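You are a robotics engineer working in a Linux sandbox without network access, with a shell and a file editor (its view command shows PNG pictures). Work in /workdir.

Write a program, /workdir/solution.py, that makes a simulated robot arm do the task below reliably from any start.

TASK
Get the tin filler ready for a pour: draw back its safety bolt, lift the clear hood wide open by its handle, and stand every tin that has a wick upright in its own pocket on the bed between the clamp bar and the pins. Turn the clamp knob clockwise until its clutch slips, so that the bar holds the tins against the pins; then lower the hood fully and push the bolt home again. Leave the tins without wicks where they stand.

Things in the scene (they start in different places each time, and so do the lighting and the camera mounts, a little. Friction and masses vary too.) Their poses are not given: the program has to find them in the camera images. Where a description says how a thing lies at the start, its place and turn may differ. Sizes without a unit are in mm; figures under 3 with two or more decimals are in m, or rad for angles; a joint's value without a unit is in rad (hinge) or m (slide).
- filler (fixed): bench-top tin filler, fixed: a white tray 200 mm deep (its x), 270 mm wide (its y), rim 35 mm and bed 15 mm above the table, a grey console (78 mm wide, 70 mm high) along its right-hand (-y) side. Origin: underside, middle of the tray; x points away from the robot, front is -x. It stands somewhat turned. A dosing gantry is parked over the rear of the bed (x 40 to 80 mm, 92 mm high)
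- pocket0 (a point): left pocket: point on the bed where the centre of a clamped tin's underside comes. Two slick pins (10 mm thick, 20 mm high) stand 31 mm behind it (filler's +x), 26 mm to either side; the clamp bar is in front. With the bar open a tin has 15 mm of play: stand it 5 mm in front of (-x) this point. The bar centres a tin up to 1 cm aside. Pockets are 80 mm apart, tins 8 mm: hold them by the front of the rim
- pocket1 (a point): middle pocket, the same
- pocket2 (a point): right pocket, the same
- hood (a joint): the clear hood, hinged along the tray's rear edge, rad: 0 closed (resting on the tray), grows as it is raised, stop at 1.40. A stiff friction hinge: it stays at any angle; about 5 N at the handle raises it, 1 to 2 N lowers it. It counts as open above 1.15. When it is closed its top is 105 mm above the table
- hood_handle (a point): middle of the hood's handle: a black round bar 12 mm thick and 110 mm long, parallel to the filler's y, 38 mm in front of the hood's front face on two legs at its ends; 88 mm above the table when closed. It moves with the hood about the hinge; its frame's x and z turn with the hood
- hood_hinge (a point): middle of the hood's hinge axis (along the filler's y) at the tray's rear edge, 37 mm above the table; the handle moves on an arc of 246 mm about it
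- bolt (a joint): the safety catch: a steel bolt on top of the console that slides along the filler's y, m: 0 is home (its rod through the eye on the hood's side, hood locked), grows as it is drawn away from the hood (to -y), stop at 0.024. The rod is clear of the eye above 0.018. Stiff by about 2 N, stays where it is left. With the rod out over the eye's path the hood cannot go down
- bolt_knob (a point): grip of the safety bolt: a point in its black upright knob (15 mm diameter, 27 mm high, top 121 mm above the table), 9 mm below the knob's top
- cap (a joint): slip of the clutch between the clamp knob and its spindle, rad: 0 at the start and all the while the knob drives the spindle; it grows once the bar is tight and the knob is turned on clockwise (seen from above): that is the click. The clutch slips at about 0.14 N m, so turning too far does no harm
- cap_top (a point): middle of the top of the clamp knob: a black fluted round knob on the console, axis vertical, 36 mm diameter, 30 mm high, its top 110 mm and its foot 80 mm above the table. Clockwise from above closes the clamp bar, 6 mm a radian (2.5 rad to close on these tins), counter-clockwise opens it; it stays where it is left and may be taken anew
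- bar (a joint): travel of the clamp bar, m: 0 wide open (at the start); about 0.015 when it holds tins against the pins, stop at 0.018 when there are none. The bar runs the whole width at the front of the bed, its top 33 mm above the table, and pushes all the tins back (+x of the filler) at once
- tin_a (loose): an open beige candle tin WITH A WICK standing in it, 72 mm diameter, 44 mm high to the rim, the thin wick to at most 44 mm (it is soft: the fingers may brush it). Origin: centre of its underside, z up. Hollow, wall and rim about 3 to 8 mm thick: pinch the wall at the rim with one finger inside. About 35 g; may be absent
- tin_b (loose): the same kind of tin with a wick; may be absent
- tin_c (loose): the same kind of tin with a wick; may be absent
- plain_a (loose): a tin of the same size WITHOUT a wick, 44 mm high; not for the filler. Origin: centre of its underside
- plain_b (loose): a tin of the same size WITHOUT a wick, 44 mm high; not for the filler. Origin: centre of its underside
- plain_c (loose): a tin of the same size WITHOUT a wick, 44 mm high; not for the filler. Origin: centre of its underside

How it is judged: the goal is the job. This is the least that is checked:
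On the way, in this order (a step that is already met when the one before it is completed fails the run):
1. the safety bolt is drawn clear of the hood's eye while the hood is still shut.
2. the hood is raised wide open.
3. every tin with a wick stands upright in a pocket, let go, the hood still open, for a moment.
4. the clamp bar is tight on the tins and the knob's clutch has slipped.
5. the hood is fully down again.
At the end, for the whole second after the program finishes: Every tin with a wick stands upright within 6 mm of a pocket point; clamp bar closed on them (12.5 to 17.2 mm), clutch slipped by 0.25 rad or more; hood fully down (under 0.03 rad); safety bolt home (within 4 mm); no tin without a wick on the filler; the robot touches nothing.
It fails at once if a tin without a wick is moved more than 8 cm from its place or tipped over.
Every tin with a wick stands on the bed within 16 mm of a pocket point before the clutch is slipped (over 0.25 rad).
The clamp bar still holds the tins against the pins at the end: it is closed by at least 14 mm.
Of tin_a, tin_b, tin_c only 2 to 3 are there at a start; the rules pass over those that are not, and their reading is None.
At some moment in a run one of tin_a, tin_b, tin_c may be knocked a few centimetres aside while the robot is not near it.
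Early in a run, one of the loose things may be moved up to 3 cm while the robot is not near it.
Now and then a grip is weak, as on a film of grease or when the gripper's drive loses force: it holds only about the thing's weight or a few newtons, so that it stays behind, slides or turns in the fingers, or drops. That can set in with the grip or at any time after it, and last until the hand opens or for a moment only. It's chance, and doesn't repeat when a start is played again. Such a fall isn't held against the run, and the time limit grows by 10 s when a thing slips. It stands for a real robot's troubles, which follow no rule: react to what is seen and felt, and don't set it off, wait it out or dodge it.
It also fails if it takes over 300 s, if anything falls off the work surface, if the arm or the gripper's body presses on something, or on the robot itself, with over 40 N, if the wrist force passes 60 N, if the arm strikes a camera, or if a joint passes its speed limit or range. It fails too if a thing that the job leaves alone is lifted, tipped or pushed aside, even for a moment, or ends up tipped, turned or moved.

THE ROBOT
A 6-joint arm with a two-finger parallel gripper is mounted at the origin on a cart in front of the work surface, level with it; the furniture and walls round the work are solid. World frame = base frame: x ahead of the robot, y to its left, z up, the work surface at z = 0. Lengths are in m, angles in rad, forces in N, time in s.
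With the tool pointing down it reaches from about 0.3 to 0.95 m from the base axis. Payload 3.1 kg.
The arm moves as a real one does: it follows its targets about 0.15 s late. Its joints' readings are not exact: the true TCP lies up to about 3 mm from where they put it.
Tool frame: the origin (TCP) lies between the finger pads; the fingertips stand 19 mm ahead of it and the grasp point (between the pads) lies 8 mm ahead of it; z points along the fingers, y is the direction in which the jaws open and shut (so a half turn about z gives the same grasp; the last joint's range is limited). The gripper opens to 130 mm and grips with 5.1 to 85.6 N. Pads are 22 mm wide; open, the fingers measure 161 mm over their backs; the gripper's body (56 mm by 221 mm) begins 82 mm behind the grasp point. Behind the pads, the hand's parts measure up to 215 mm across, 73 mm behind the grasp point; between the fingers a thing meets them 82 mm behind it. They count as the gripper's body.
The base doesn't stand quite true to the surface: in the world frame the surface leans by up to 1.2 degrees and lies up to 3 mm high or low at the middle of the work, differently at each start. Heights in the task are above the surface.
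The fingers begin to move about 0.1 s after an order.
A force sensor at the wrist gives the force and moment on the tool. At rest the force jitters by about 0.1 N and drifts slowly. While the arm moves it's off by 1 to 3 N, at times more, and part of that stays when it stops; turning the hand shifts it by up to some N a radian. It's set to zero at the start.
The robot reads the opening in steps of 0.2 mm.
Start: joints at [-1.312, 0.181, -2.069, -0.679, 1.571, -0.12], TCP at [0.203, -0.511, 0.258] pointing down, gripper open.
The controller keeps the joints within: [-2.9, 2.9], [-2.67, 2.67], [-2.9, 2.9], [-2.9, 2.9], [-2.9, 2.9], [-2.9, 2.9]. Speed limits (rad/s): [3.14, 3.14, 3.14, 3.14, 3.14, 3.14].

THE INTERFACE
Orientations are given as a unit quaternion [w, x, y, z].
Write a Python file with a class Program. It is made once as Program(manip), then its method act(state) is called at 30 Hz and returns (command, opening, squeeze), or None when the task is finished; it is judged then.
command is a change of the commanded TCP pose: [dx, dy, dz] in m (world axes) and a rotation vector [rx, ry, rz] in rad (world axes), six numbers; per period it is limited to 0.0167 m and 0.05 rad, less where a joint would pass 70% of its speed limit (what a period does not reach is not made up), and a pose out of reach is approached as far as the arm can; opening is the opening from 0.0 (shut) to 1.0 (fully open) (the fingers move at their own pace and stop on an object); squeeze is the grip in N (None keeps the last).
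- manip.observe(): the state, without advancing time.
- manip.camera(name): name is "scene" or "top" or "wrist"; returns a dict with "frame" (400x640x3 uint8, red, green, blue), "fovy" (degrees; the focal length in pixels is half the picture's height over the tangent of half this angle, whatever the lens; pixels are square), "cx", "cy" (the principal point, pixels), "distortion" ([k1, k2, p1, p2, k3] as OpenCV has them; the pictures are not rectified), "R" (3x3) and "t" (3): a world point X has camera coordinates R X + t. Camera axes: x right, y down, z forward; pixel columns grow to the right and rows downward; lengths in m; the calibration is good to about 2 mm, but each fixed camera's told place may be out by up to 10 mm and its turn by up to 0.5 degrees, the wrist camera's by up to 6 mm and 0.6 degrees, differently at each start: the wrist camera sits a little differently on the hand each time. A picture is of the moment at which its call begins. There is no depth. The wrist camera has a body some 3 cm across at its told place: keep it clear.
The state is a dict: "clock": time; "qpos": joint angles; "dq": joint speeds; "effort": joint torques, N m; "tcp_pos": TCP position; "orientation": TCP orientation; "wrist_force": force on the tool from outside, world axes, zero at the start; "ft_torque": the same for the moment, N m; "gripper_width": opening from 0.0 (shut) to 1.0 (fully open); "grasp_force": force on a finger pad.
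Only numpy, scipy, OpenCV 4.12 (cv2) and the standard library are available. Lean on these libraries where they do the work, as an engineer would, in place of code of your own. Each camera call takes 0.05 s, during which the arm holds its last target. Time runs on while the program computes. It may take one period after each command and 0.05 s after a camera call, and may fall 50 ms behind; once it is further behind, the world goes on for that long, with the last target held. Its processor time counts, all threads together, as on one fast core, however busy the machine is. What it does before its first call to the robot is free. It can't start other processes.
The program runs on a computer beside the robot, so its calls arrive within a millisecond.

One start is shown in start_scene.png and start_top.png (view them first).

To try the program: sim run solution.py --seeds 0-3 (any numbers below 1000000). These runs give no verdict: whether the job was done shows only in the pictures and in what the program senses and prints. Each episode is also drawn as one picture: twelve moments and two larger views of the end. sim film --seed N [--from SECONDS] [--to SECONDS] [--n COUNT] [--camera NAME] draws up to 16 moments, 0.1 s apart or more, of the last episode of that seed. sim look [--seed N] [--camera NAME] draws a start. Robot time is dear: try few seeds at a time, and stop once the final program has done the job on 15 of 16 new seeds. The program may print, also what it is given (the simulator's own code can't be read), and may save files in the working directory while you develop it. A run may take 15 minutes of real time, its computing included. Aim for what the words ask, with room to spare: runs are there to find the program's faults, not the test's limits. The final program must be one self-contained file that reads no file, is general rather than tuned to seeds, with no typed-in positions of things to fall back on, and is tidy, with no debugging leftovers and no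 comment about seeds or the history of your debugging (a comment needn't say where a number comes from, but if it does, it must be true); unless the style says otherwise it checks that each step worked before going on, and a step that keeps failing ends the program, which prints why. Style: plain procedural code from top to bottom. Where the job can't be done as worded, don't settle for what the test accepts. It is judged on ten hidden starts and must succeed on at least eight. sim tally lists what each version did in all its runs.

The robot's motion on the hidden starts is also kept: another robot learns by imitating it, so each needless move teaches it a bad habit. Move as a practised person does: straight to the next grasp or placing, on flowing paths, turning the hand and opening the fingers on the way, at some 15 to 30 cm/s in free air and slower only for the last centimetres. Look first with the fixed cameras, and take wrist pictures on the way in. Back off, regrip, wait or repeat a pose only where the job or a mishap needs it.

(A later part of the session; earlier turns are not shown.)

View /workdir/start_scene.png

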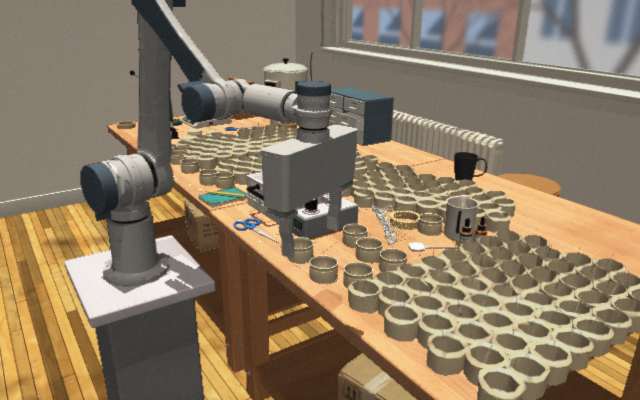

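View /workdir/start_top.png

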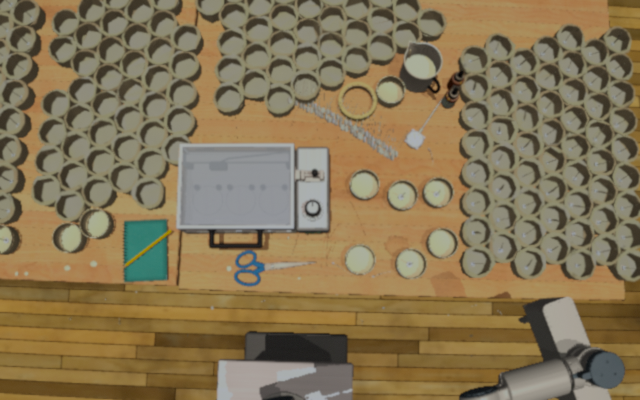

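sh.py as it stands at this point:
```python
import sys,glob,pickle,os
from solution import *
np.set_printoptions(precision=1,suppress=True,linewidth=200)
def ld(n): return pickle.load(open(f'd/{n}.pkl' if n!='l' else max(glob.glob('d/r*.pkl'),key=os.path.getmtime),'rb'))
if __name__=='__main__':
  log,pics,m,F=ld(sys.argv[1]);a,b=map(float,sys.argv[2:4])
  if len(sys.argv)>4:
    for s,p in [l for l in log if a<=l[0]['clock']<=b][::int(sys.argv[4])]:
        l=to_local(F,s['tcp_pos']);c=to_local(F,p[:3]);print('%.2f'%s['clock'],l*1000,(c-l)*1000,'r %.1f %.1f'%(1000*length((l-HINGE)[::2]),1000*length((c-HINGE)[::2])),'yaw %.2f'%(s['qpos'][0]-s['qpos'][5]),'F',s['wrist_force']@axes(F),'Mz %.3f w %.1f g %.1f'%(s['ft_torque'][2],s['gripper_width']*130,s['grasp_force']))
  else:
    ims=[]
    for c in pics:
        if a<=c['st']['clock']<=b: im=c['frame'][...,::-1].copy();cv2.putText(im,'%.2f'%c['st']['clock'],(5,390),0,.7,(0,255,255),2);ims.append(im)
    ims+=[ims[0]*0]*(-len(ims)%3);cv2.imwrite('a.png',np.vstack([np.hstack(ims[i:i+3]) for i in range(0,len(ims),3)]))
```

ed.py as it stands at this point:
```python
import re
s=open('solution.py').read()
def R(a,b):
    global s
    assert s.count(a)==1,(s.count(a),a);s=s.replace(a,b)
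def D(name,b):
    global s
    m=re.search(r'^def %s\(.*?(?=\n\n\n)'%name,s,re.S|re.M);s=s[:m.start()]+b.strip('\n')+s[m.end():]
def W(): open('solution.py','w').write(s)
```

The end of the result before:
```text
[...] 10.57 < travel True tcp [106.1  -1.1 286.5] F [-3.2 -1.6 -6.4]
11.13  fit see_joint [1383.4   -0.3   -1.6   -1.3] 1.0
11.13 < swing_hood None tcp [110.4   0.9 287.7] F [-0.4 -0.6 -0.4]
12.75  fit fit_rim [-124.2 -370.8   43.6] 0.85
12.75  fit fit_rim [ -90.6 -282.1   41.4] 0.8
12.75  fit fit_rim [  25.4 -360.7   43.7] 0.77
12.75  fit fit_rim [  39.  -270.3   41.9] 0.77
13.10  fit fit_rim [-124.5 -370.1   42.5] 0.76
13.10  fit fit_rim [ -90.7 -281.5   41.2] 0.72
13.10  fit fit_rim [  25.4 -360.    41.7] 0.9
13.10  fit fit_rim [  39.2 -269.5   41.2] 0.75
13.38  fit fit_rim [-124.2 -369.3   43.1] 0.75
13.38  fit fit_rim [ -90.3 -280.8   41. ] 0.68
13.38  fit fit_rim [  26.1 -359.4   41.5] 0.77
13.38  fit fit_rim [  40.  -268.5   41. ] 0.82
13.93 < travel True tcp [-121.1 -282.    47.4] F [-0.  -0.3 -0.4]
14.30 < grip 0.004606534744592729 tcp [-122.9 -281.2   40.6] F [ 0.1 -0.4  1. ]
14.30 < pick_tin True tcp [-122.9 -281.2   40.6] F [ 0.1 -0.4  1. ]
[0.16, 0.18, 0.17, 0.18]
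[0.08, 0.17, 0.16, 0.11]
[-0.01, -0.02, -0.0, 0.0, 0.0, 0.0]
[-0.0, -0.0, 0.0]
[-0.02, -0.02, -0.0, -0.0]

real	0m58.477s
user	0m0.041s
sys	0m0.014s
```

```bash
cd /workdir; python3 sh.py r18424134 6.5 9.6 3; python3 sh.py r18415277 6.5 9.8 5; grep -h 'see_joint\|see_filler' d/r1841*.txt; python3 sh.py r18424134 1 9.7
```

View /workdir/a.png

```text
6.52 [-139.9   -0.3   93.9] [-1.1  0.3 -0.9] r 246.5 247.4 yaw -1.67 F [-0.4 -0.6 -0.1] Mz 0.001 w 28.5 g 0.0
6.62 [-139.5   -0.3   94.1] [-1.5  0.3 -1.1] r 246.2 247.4 yaw -1.67 F [13.3  1.3 -8.1] Mz -0.009 w 11.6 g 13.9
6.72 [-139.4   -0.2   94.1] [-0.3  0.3  2.7] r 246.1 247.1 yaw -1.67 F [ 5.4  0.8 -1.6] Mz 0.000 w 11.6 g 14.0
6.82 [-139.3   -0.3   94.5] [ 3.   0.4 13.8] r 246.1 246.8 yaw -1.67 F [11.3  3.7 -8.6] Mz -0.002 w 11.6 g 14.0
6.92 [-138.    -0.3  100. ] [ 7.6  0.5 25. ] r 246.2 246.7 yaw -1.67 F [ 8.6  2.2 -8.1] Mz -0.003 w 11.6 g 14.0
7.02 [-134.9   -0.2  111.4] [11.6  0.5 30.1] r 246.4 246.6 yaw -1.67 F [ 4.7  0.7 -8.1] Mz -0.009 w 11.6 g 14.0
7.12 [-130.2   -0.2  125.9] [15.1  0.5 31.7] r 246.8 246.6 yaw -1.67 F [ 0.7 -0.3 -6. ] Mz -0.001 w 11.6 g 14.0
7.22 [-124.2   -0.2  141.1] [18.3  0.5 32. ] r 247.2 246.8 yaw -1.67 F [-5.3 -1.3 -4. ] Mz 0.053 w 11.6 g 14.0
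7.32 [-117.1   -0.2  156. ] [21.3  0.4 31.8] r 247.5 247.1 yaw -1.66 F [-12.2  -2.7  -1. ] Mz 0.066 w 11.6 g 14.0
7.42 [-108.9   -0.3  170.6] [24.2  0.4 31.4] r 247.9 247.7 yaw -1.66 F [-17.4  -3.9   3.6] Mz 0.139 w 11.6 g 14.0
7.52 [-99.6  -0.3 184.8] [26.7  0.3 30.6] r 248.4 248.5 yaw -1.66 F [-23.6  -4.    9.6] Mz 0.223 w 11.6 g 14.0
7.62 [-88.4  -0.4 199.7] [28.2  0.3 28.4] r 249.0 249.4 yaw -1.66 F [-24.3  -4.8  13.1] Mz 0.217 w 11.6 g 14.0
7.72 [-75.3  -0.5 214.8] [28.5  0.2 25. ] r 249.7 250.4 yaw -1.66 F [-24.5  -5.3  14.9] Mz 0.304 w 11.6 g 14.0
7.82 [-61.4  -0.6 228.4] [29.   0.2 22.2] r 250.4 251.4 yaw -1.65 F [-22.7  -5.3  16.7] Mz 0.324 w 11.6 g 14.0
7.92 [-46.7  -0.8 240.8] [29.4  0.2 19.4] r 251.2 252.2 yaw -1.65 F [-18.5  -5.2  15.2] Mz 0.327 w 11.6 g 14.0
8.02 [-31.4  -0.9 251.9] [29.8  0.2 16.8] r 251.9 253.0 yaw -1.65 F [-15.   -4.3  13.9] Mz 0.312 w 11.6 g 14.0
8.12 [-15.5  -1.2 261.6] [30.4  0.3 14.2] r 252.6 253.6 yaw -1.65 F [-12.1  -3.9  13.2] Mz 0.306 w 11.6 g 14.0
8.22 [  0.9  -1.4 270.1] [30.9  0.4 11.7] r 253.3 254.1 yaw -1.65 F [-11.3  -4.4  11.8] Mz 0.341 w 11.6 g 14.0
8.32 [ 17.9  -1.5 277.3] [31.2  0.5  9.1] r 254.0 254.6 yaw -1.65 F [-9.5 -3.2 11.9] Mz 0.300 w 11.6 g 14.0
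8.42 [ 35.4  -1.8 283.3] [31.3  0.6  6.5] r 254.6 255.0 yaw -1.65 F [-7.7 -3.6 11.9] Mz 0.293 w 11.6 g 14.0
8.52 [ 53.2  -2.  288. ] [28.4  0.8  3.7] r 255.3 255.3 yaw -1.64 F [-7.1 -3.3 12.6] Mz 0.258 w 11.6 g 14.0
8.62 [ 70.2  -2.3 291.2] [21.4  0.9  1.3] r 255.9 255.7 yaw -1.64 F [-5.6 -2.  12.4] Mz 0.140 w 11.6 g 14.0
8.72 [ 83.3  -2.5 292.9] [15.   1.1  0.1] r 256.4 256.0 yaw -1.64 F [-4.1 -1.6 12.6] Mz 0.143 w 11.6 g 14.0
8.82 [ 92.4  -2.6 293.6] [10.4  1.2 -0.1] r 256.7 256.5 yaw -1.64 F [-3.8 -1.9 12.4] Mz 0.156 w 11.6 g 14.0
8.92 [ 98.6  -2.7 294. ] [ 7.2  1.2 -0.1] r 257.0 257.0 yaw -1.64 F [-3.7 -1.5 10.7] Mz 0.130 w 11.6 g 14.0
9.02 [102.7  -2.7 294.1] [4.3 1.2 0.1] r 257.1 257.2 yaw -1.64 F [-3.9 -1.6  9.4] Mz 0.151 w 11.6 g 14.0
9.12 [105.3  -2.7 294.1] [1.8 1.3 0. ] r 257.2 257.2 yaw -1.64 F [-3.1 -1.3  8.8] Mz 0.134 w 11.6 g 14.0
9.22 [106.1  -2.8 294.1] [1.  1.3 0. ] r 257.2 257.2 yaw -1.64 F [-3.4 -1.7  7.6] Mz 0.135 w 11.6 g 14.0
9.32 [106.2  -2.7 294.1] [ 0.8  1.3 -0. ] r 257.2 257.2 yaw -1.64 F [-3.5 -1.8  7.5] Mz 0.160 w 11.6 g 14.0
9.42 [106.3  -2.7 294.1] [0.8 1.3 0. ] r 257.2 257.2 yaw -1.64 F [-3.6 -1.8  7.3] Mz 0.160 w 11.6 g 14.0
9.52 [106.3  -2.  293. ] [0.8 0.5 1.2] r 256.0 257.2 yaw -1.64 F [-0.8 -1.  -0.8] Mz -0.003 w 27.0 g 0.0
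6.52 [-139.7   -1.8   93.9] [-1.3  1.8 -0.9] r 246.3 247.4 yaw -1.57 F [-0.1 -0.3 -0.1] Mz -0.012 w 28.5 g 0.0
6.68 [-140.6   -1.3   93.5] [0.  1.2 1.2] r 247.1 247.4 yaw -1.56 F [-2.8 -3.   4.2] Mz -0.017 w 11.6 g 14.0
6.85 [-140.3   -1.2   95. ] [ 5.3  1.  18.9] r 247.2 247.3 yaw -1.56 F [ 7.5 -4.  -8.4] Mz -0.031 w 11.6 g 14.0
7.02 [-136.2   -1.2  111.1] [12.2  0.7 30.7] r 247.5 247.2 yaw -1.56 F [ 2.9 -6.6 -6.9] Mz -0.014 w 11.6 g 14.0
7.18 [-127.5   -1.2  135.8] [17.7  0.4 32.4] r 248.0 247.4 yaw -1.56 F [-5.8 -6.1 -4.3] Mz 0.096 w 11.6 g 14.0
7.35 [-115.5   -1.2  160.9] [22.6  0.1 32. ] r 248.6 248.1 yaw -1.56 F [-14.3  -5.9   1.2] Mz 0.171 w 11.6 g 14.0
7.52 [-100.5   -1.3  185.1] [26.8 -0.1 30.6] r 249.2 249.2 yaw -1.56 F [-23.4  -6.    9. ] Mz 0.245 w 11.6 g 14.0
7.68 [-80.7  -1.4 210. ] [28.5 -0.3 26.3] r 250.2 250.8 yaw -1.56 F [-25.8  -6.7  15.5] Mz 0.321 w 11.6 g 14.0
7.85 [-57.4  -1.6 232.9] [29.  -0.4 21.3] r 251.3 252.3 yaw -1.56 F [-19.7  -6.8  14.9] Mz 0.363 w 11.6 g 14.0
8.02 [-32.2  -1.8 251.9] [29.8 -0.5 17. ] r 252.3 253.5 yaw -1.56 F [-13.9  -5.2  12. ] Mz 0.357 w 11.6 g 14.0
8.18 [ -5.5  -2.1 267.3] [30.8 -0.5 12.7] r 253.3 254.3 yaw -1.56 F [-10.7  -5.2  10.3] Mz 0.399 w 11.6 g 14.0
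8.35 [ 22.7  -2.4 279.2] [31.4 -0.5  8.5] r 254.3 254.9 yaw -1.56 F [-8.  -4.5 11. ] Mz 0.429 w 11.6 g 14.0
8.52 [ 52.2  -2.6 287.7] [28.7 -0.5  3.9] r 255.2 255.4 yaw -1.55 F [-5.7 -4.7 11.7] Mz 0.467 w 11.6 g 14.0
8.68 [ 78.3  -2.9 292.1] [17.3 -0.4  0.8] r 256.0 255.9 yaw -1.55 F [-4.2 -4.1 12.7] Mz 0.466 w 11.6 g 14.0
8.85 [ 93.7  -3.1 293.4] [ 9.6 -0.4  0.2] r 256.5 256.6 yaw -1.55 F [-3.9 -3.7 10.7] Mz 0.441 w 11.6 g 14.0
9.02 [101.7  -3.1 293.7] [ 4.7 -0.5  0.3] r 256.7 257.1 yaw -1.55 F [-3.1 -3.5  8.1] Mz 0.405 w 11.6 g 14.0
9.18 [104.8  -3.2 293.8] [ 1.5 -0.4  0.3] r 256.8 257.1 yaw -1.55 F [-3.3 -3.4  7. ] Mz 0.392 w 11.6 g 14.0
9.35 [105.1  -3.2 293.8] [ 1.2 -0.4  0.3] r 256.8 257.1 yaw -1.55 F [-3.7 -3.4  6.6] Mz 0.408 w 11.6 g 14.0
9.52 [105.2  -1.7 292.7] [ 1.1 -1.9  1.3] r 255.8 257.1 yaw -1.55 F [-0.4 -0.4 -0.6] Mz 0.014 w 27.0 g 0.0
9.73 [105.8  -0.7 293.1] [-3.9 -1.  -2.8] r 256.2 253.3 yaw -1.55 F [ 0.2 -0.5 -0.2] Mz 0.009 w 32.0 g 0.0
2.60  fit see_filler [ 562.    89.8    1.9    4.5    3.3 -122.4] 1.0
2.82  fit see_filler [ 561.5   90.7    2.6   11.8    7.3 -120.2] 1.0
4.40  fit see_joint [24.1 -0.3  0.   0. ] 0.96
5.48  fit see_filler [ 562.2   91.7    2.5   12.1    8.1 -119.4] 1.0
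5.83  fit see_filler [ 561.7   92.2    2.5   12.3    8.7 -118.8] 0.98
9.65  fit see_joint [1348.9   -0.1   -0.9   -1.1] 1.0
11.10  fit see_joint [1385.8   -0.2   -1.    -1.1] 1.0
2.28  fit see_filler [544.   87.6  -0.5   2.2  -0.4   0.2] 0.93
2.78  fit see_filler [543.6  90.2  -2.6   9.4  -6.9   7.3] 1.0
4.37  fit see_joint [24.2 -0.2 -0.   0.2] 0.89
5.45  fit see_filler [544.7  91.2  -2.9   9.5  -6.5   6.7] 0.98
5.80  fit see_filler [544.7  91.5  -3.2   8.2  -6.8   6.7] 1.0
9.58  fit see_joint [1342.2    0.    -0.8   -1.1] 1.0
11.20  fit see_joint [1379.2   -0.    -0.9   -1.1] 1.0
2.45  fit see_filler [560.6 127.2  -0.3   3.6   4.1  76.4] 1.0
2.73  fit see_filler [560.2 127.7  -1.    6.    5.5  80.5] 0.96
2.95  fit see_filler [559.6 127.6  -0.9   7.5   9.8  83.8] 0.99
4.67  fit see_joint [23.8 -0.  -0.   0.1] 0.89
5.75  fit see_filler [558.1 129.4  -1.8   8.3  20.8  90.3] 1.0
6.07  fit see_filler [558.  129.6  -1.8   8.5  20.6  90.2] 1.0
9.88  fit see_joint [1358.8   -0.    -0.5   -1.4] 1.0
11.20  fit see_joint [1386.8   -0.    -0.6   -1.4] 1.0
```

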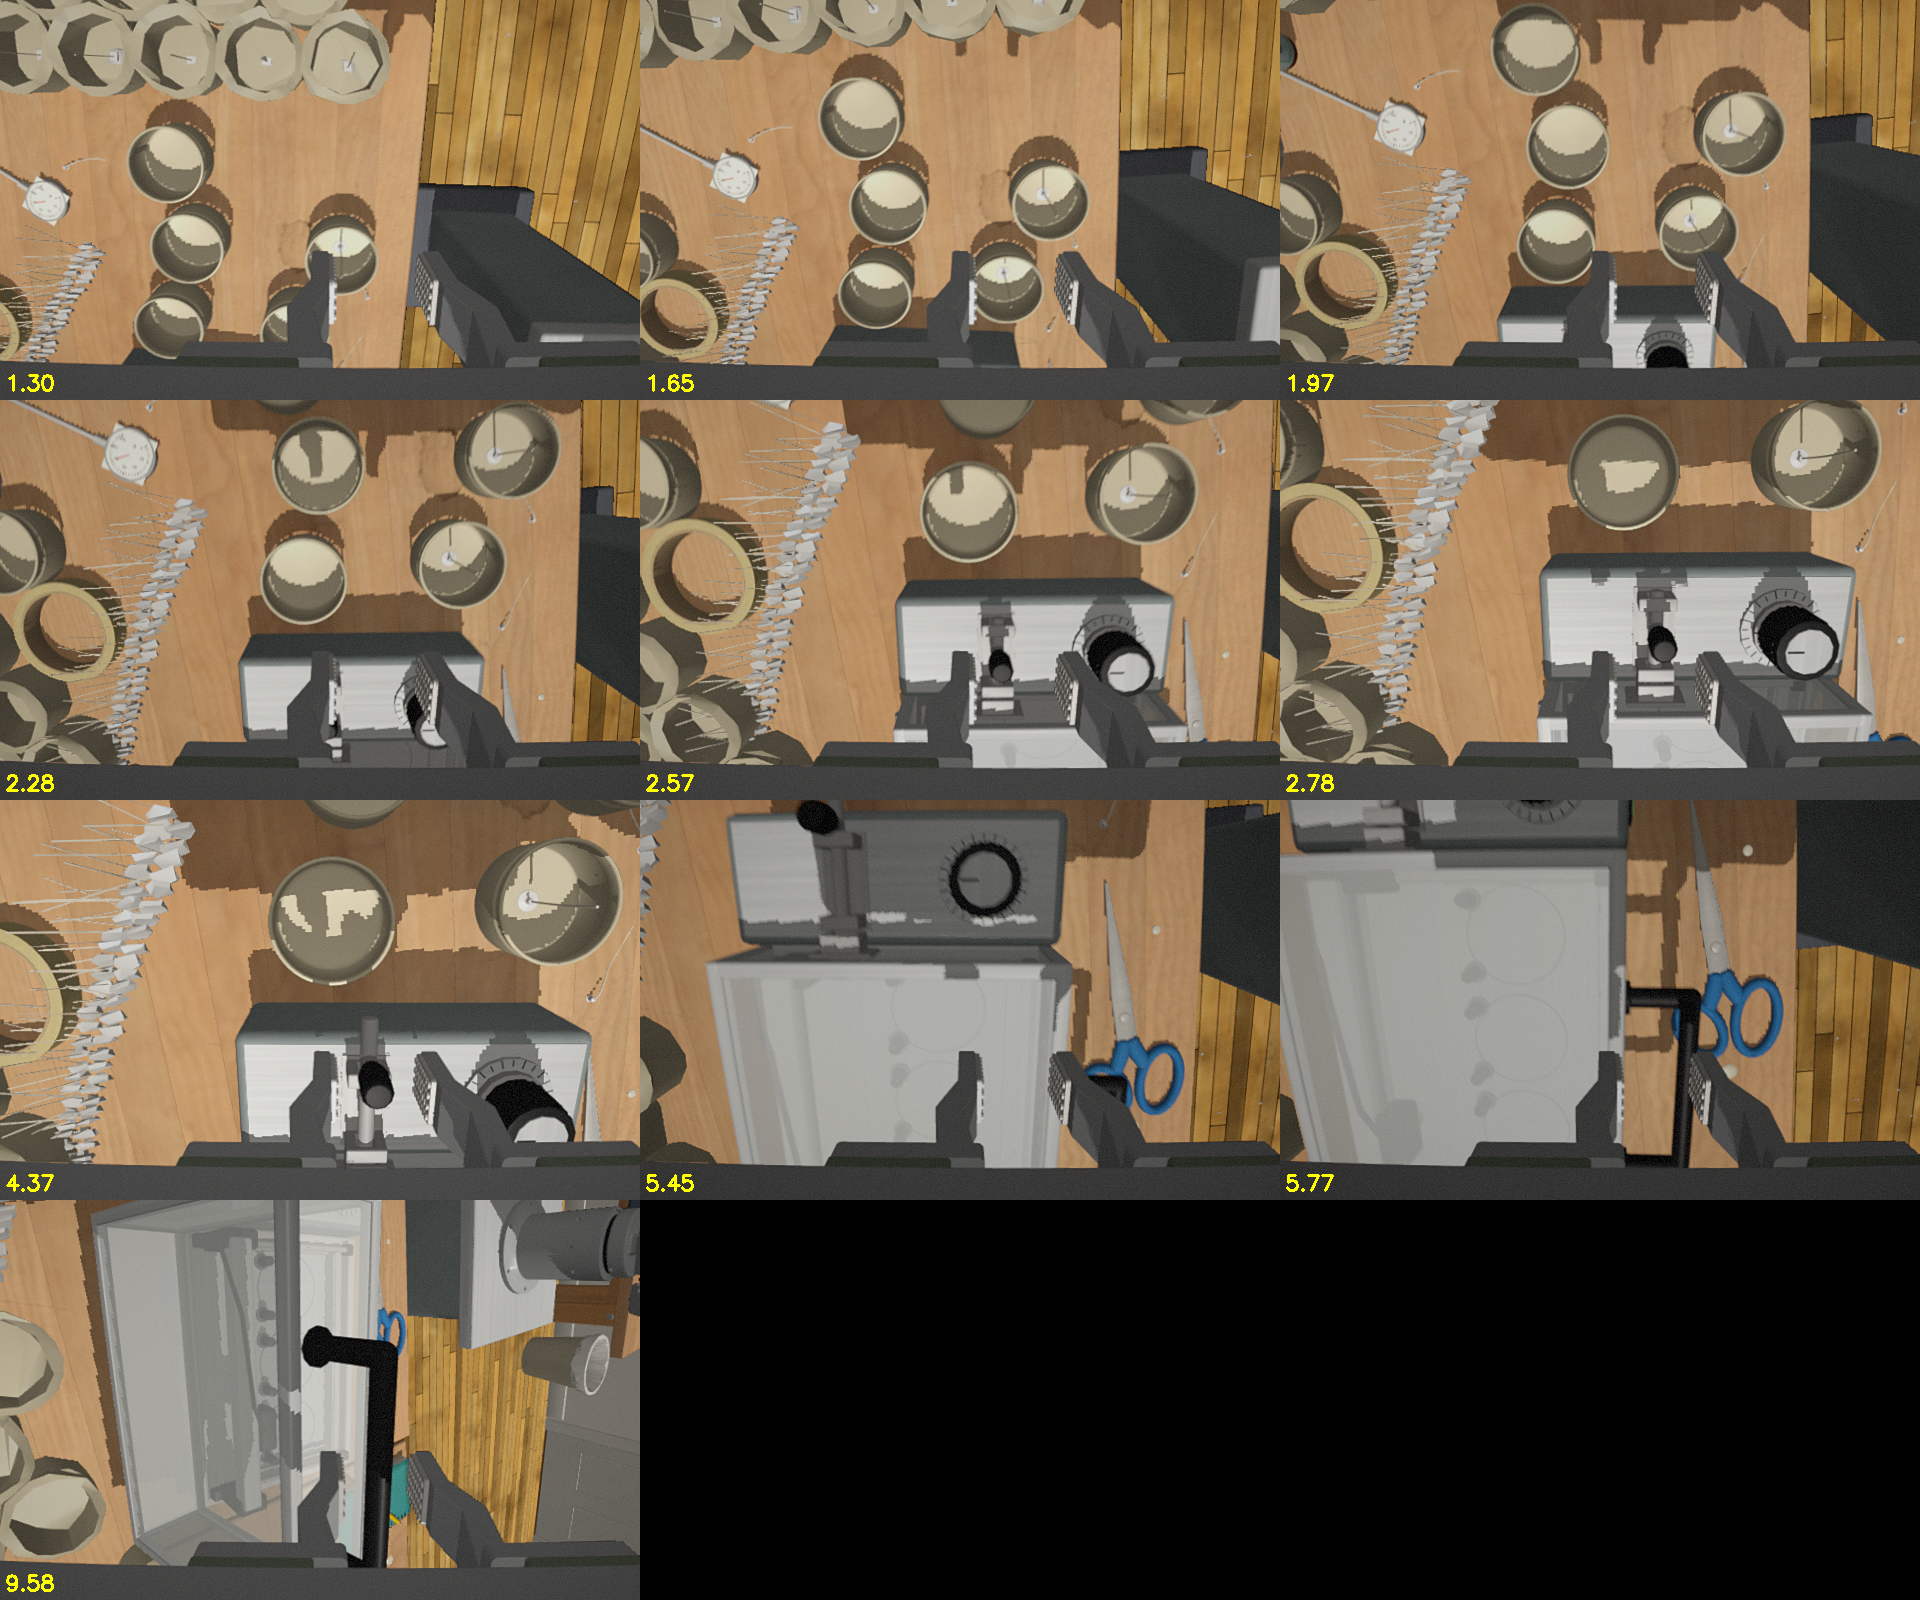

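```bash
cd /workdir; python3 - <<'E'
from ed import *
R("[(0.09, look)], down_or_lost,","[(0.09, look)], stop=down_or_lost,")
R("""        if give:
            path[k:, :3] += COMPLIANCE * PERIOD * axes(job.filler) @ give()
""","""        if give:
            given += COMPLIANCE * PERIOD * axes(job.filler) @ give() @ axes(path[k])
            path[k, :3] = to_world(path[k], given)
""")
R("    for k in range(len(path)):\n        if opening","    given = np.zeros(3)\n    for k in range(len(path)):\n        if opening")
D('handle_pose','''
def handle_pose(job, hood, ahead):
    """The hand with the handle ahead of its TCP. It tilts half as far as the hood turns."""
    return raised(hand_pose(job, handle_at(hood), tilt=0.5 * hood - 0.05), ahead)
''')
D('swing_hood','''
def swing_hood(job, target, looks=()):
    """Takes the hood by its handle and swings it up to its stop, or down.

    The round bar turns between the pads, and while it is lifted it creeps towards the fingertips.
    The arc allows for that; what remains is felt as a push along the hood, to which the hand yields.
    """
    direction = 1 if target else -1

    def ahead():
        return 0.002 + 0.003 * job.hood

    def grasp():
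        return handle_pose(job, job.hood, ahead())

    def look():
        see_filler(job, wrist_view(job))

    def outward():
        return unit((tcp_local(job) - HINGE) * (1, 0, 1))

    def side_load():
        up = axes(job.pose)[:, 2] @ axes(job.filler)
        way = outward() + 8 * (up @ outward()) * up
        return load(job)[1] * Y + load(job) @ outward() * way / (way @ outward())

    def blocked_or_lost():
        if jaw_gap(job) > 0.007:
            job.hood = np.clip(hood_angle(tcp_local(job)) - 0.03, 0, HOOD_STOP)
        return jaw_gap(job) < 0.005 or -direction * load(job) @ np.cross(Y, outward()) > 18

    for _ in range(TRIES):
        arrived = yield from travel(job, way_to(job, grasp(), 0.06), grasp,
                                    looks if job.hood else [(d, look) for d in (0.11, 0.04, 0.014)], 0.032)
        looks = ()
        if arrived and (yield from grip(job, 20)) > 0.007:
            creep = 0.007 if target else 0.0
            arc = [handle_pose(job, angle, ahead() + creep * np.tanh((angle - job.hood) / 0.6))
                   for angle in np.linspace(job.hood, target - 0.008, 16)[1:]]
            yield from travel(job, arc, stop=blocked_or_lost, give=side_load, speed=0.18, end_speed=0.02)
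            yield from settle(job)
        yield from release(job, 0.032)
        angles = np.unique(np.clip(job.hood + np.arange(-0.24, 0.241, 0.012), 0, HOOD_STOP))
        seen = see_joint(job, wrist_view(job), handle_outline, angles, 0.05)
        if seen is not None:
            job.hood = min(seen, HOOD_STOP) if seen > 0.012 else 0.0
            if job.hood > HOOD_STOP - 0.045 if target else job.hood == 0:
                return
    raise StepFailed("the hood does not " + ("open" if target else "go down"))
''')
R("def fit_rim(view, rim, lean, spread, reaches):","def fit_rim(view, rim, lean, spread, reaches, least):");R("return rim if share > 0.5 else None","return rim if share > least else None")
R("(4, 2, 2))\n","(3, 2, 2), 0.35)\n");R("else (9, 5, 3, 2))","else (9, 5, 3, 2), 0.55)")
R("""        before = jaw_gap(job)
        yield from command(job, job.pose)
""","""        before = jaw_gap(job)
        yield from command(job, job.pose + np.r_[2 * COMPLIANCE * PERIOD * (job.force - job.tare), 0, 0, 0])
""")
R("Closes the fingers and returns","Closes the fingers, yielding to a one-sided push, and returns")
W()
E
python3 -m pyflakes solution.py 2>&1 | head; grep -n ease_off solution.py; ./go 2-3; grep -v '> ' $(ls -t d/r*.txt|head -1) | tail -n +20
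```

```text
seed 2: ran (39.52 s)
  peaks : {'wrist_N': 14.87, 'joint_speed': 0.63}
    r18637003 bolt 0.0 hood 0.000 grips 7 cut 0 | [-24.4   2.5  57.7]0.14 [-24.4 -77.6  57.2]0.17 0.00 -0.00 -0.00
seed 3: ran (45.6 s)
  peaks : {'wrist_N': 17.43, 'joint_speed': 0.61}
    r18638131 bolt 1.6 hood 0.000 grips 8 cut 0 | -0.00 [-22.6   1.   57.5]0.15 -0.00 0.00 [-22.8 -78.9  57.4]0.15 [-22.7  81.4  57.7]0.15
seed 2 drawn, picture: /workdir/pics/film_26_2.png
seed 3 drawn, picture: /workdir/pics/film_26_3.png
2 run
1.97  fit fit_rim [   1.7 -261.    42.1] 0.67
1.97  fit fit_rim [  69.1 -412.    39.9] 1.0
2.28  fit see_filler [544.   87.6  -0.5   2.2  -0.4   0.2] 0.93
2.78  fit see_filler [543.6  90.2  -2.6   9.4  -6.9   7.3] 1.0
3.10 < travel True tcp [  22.5 -179.6  127. ] F [-0.4 -0.6 -0.3]
3.43 < grip 0.014477680625862863 tcp [  22.7 -178.8  119.5] F [ 1.2 -0.5 -1.3]
4.00 < travel True tcp [  22.5 -200.4  119.4] F [0.8 1.6 4.1]
4.37  fit see_joint [24.2 -0.2 -0.   0.3] 0.89
4.37 < slide_bolt None tcp [  21.3 -205.9  118.7] F [-0.1 -0.5  0. ]
5.45  fit see_filler [544.7  91.2  -2.9   9.6  -6.6   6.7] 1.0
5.80  fit see_filler [544.7  91.6  -2.9   9.6  -6.8   6.7] 0.98
6.02  fit see_filler [545.   91.8  -3.7   6.7  -7.1   6.9] 1.0
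6.33 < travel True tcp [-138.9   -0.7   97.4] F [-0.1 -0.1 -0.4]
6.70 < grip 0.011626016260162603 tcp [-140.7   -1.3   90.4] F [-2.5 -1.6  2. ]
9.13 < travel True tcp [109.3  -3.5 291.5] F [-3.1 -4.1  1.2]
9.70  fit see_joint [1376.2   -0.    -1.5   -1.2] 1.0
9.70 < swing_hood None tcp [113.4  -1.  292.7] F [-0.3 -0.5 -0.2]
11.15  fit fit_rim [-124.7 -271.5   41.3] 0.85
11.15  fit fit_rim [  -3.3 -352.    44.2] 0.64
11.15  fit fit_rim [   2.6 -270.6   43.1] 0.78
11.47  fit fit_rim [-175.2 -377.1   42.4] 0.97
11.47  fit fit_rim [-124.7 -271.5   41.8] 0.83
11.47  fit fit_rim [  -8.2 -356.4   42.7] 1.0
11.47  fit fit_rim [   2.1 -270.9   42.9] 0.97
11.78  fit fit_rim [-124.5 -271.7   42.6] 0.68
11.78  fit fit_rim [  -8.6 -356.8   42. ] 1.0
11.78  fit fit_rim [   1.9 -270.7   43.7] 0.8
12.33 < travel True tcp [ -29.9 -271.5   50.1] F [ 0.  -0.5 -0.2]
12.67 < grip 0.005483969934038964 tcp [ -31.  -271.    43.4] F [-0.2 -0.3  1.1]
12.67 < pick_tin True tcp [ -31.  -271.    43.4] F [-0.2 -0.3  1.1]
14.13  fit fit_rim [-25.9 -97.9 178.5] 0.53
14.95 < travel True tcp [-63.9 -80.5  62. ] F [-0.1 -0.4 -0.8]
15.32  fit fit_rim [-31.4 -79.8  59.2] 0.8
15.32 < place_tin None tcp [-63.9 -79.9  58.3] F [ 0.1 -0.4 -0. ]
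16.20  fit fit_rim [-32.2 -78.8  58.7] 0.71
16.55  fit fit_rim [-124.1 -270.4   41.8] 1.0
16.87  fit fit_rim [-175.3 -375.2   42.5] 1.0
16.87  fit fit_rim [-124.7 -270.4   43.4] 0.8
16.87  fit fit_rim [  -9.  -355.    43.8] 1.0
17.42 < travel True tcp [-158.1 -270.5   49. ] F [ 0.1 -0.7 -0.7]
17.75 < grip 0.005483969934038964 tcp [-157.8 -270.1   43. ] F [ 0.  -0.1  1.4]
17.75 < pick_tin True tcp [-157.8 -270.1   43. ] F [ 0.  -0.1  1.4]
19.55  fit fit_rim [-37.6 -18.6 177.1] 0.63
20.37 < travel True tcp [-64.3  -2.6  61.8] F [-0.1 -0.1 -0.8]
20.80  fit fit_rim [-31.6  -0.5  59.2] 0.72
20.80 < place_tin None tcp [-64.4  -0.   58.2] F [-0.1 -0.3  0.1]
22.48  fit fit_rim [  -8.3 -356.9   43. ] 1.0
22.80  fit fit_rim [-150.6 -384.3   43.2] 0.49
22.80  fit fit_rim [-115.4 -450.2   41.6] 1.0
22.80  fit fit_rim [  -9.4 -357.3   43. ] 0.88
22.80  fit fit_rim [  67.5 -423.9   42.9] 1.0
23.12  fit fit_rim [-116.5 -450.2   41.5] 0.96
23.12  fit fit_rim [  66.9 -424.6   44.5] 0.78
23.67 < travel True tcp [  35.  -421.9   50.2] F [ 0.4 -0.4 -0.4]
24.00 < grip 0.004825893541954288 tcp [  33.8 -424.4   44.1] F [ 0.1 -0.   0.8]
24.00 < pick_tin True tcp [  33.8 -424.4   44.1] F [ 0.1 -0.   0.8]
26.60  fit fit_rim [-24.2  60.9 180.2] 0.47
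27.42 < travel True tcp [-63.1  78.   62.4] F [ 0.2 -0.1 -0.7]
27.82  fit fit_rim [-31.5  80.3  59.2] 0.78
27.82 < place_tin None tcp [-63.8  80.   58.3] F [ 0.2 -0.5 -0. ]
28.63  fit fit_rim [-31.1  -0.1  56.7] 0.95
29.15  fit see_filler [545.3  91.1  -2.7   8.5  -7.6   6.6] 1.0
29.15  fit fit_rim [-33.7  82.   57. ] 0.83
29.15  fit fit_rim [-31.5 -78.6  57.1] 0.85
29.15  fit fit_rim [-32.5   0.4  57.8] 0.93
29.60  fit see_filler [544.5  90.6  -2.9   8.3  -8.1   6.2] 0.94
29.60  fit fit_rim [-34.   82.4  57.3] 0.92
29.60  fit fit_rim [-31.6 -78.6  57.6] 0.88
29.60  fit fit_rim [-32.8   0.5  58.2] 0.8
30.02  fit see_filler [543.8  90.2  -3.1   8.   -7.6   6.2] 1.0
30.02  fit fit_rim [  -6.3 -354.5   43.9] 0.47
30.02  fit fit_rim [-31.4 -78.5  58. ] 0.95
30.02  fit fit_rim [-32.7   0.9  58. ] 1.0
30.43 < travel True tcp [ -57.4 -173.6  114. ] F [-0.6 -0.7 -0.3]
30.82 < grip 0.03553612517257248 tcp [ -57.2 -174.3  107.5] F [ 0.1 -0.6  0.8]
33.62 < travel True tcp [ -56.9 -174.4  107.6] F [ 3.  -1.3  0.4]
34.22 < close_clamp None tcp [ -57.9 -176.7  107. ] F [ 0.1 -1.   0.3]
35.53  fit fit_rim [-22.8 -78.9  57.8] 0.73
35.53  fit fit_rim [-22.8  81.3  58.2] 0.76
35.53  fit fit_rim [-22.7   1.   57.9] 0.85
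36.58 < travel True tcp [111.1  -0.9 292.6] F [-0.3 -0.4 -0.5]
36.92 < grip 0.011626016260162603 tcp [107.4  -1.  287.2] F [ 1.5 -0.3 -6.2]
39.28 < travel True tcp [-137.6    0.9   97.1] F [3.6 0.5 1.3]
39.88  fit see_joint [ 0.4  1.8  2.1 -0.4] 1.0
39.88 < swing_hood None tcp [-140.8    0.4   91.5] F [-0.  -0.2  0.1]
41.07  fit see_filler [544.7  90.8  -2.9   8.3  -8.1   6.2] 1.0
41.35  fit see_filler [544.2  90.5  -2.8   8.6  -8.8   6.5] 1.0
41.60  fit see_filler [543.9  90.2  -2.6   9.1  -9.2   6.7] 1.0
41.92 < travel True tcp [  22.6 -201.8  125.1] F [ 0.2 -0.7  0. ]
42.25 < grip 0.014477680625862863 tcp [  22.7 -202.2  119.3] F [-0.5  0.2  0.9]
42.82 < travel True tcp [  22.8 -185.6  119.2] F [ 2.  -2.4  5. ]
43.38  fit see_joint [1.6 0.3 0.  0.2] 0.96
43.38 < slide_bolt None tcp [  21.7 -177.   118.4] F [-0.  -0.4 -0.1]
44.00 < travel True tcp [  21.9 -176.   169.7] F [ 0.1 -0.8  1. ]
[0.0, -0.06, -0.0, -0.0]
[0.15, 0.15, 0.15, 0.15, 0.1, 0.19, 0.14, 0.2, 0.13, 0.15, 0.15]
[0.0, 0.0, -0.0, -0.0]
[-0.0, -0.0, 0.0, 0.0, 0.0, 0.0, -0.0, 0.0, -0.0]
[0.15, 0.15, 0.13, 0.12, 0.2, 0.16, 0.14, 0.2, 0.14, 0.2]
[0.15, 0.15, 0.14, 0.14, 0.18, 0.16]
```

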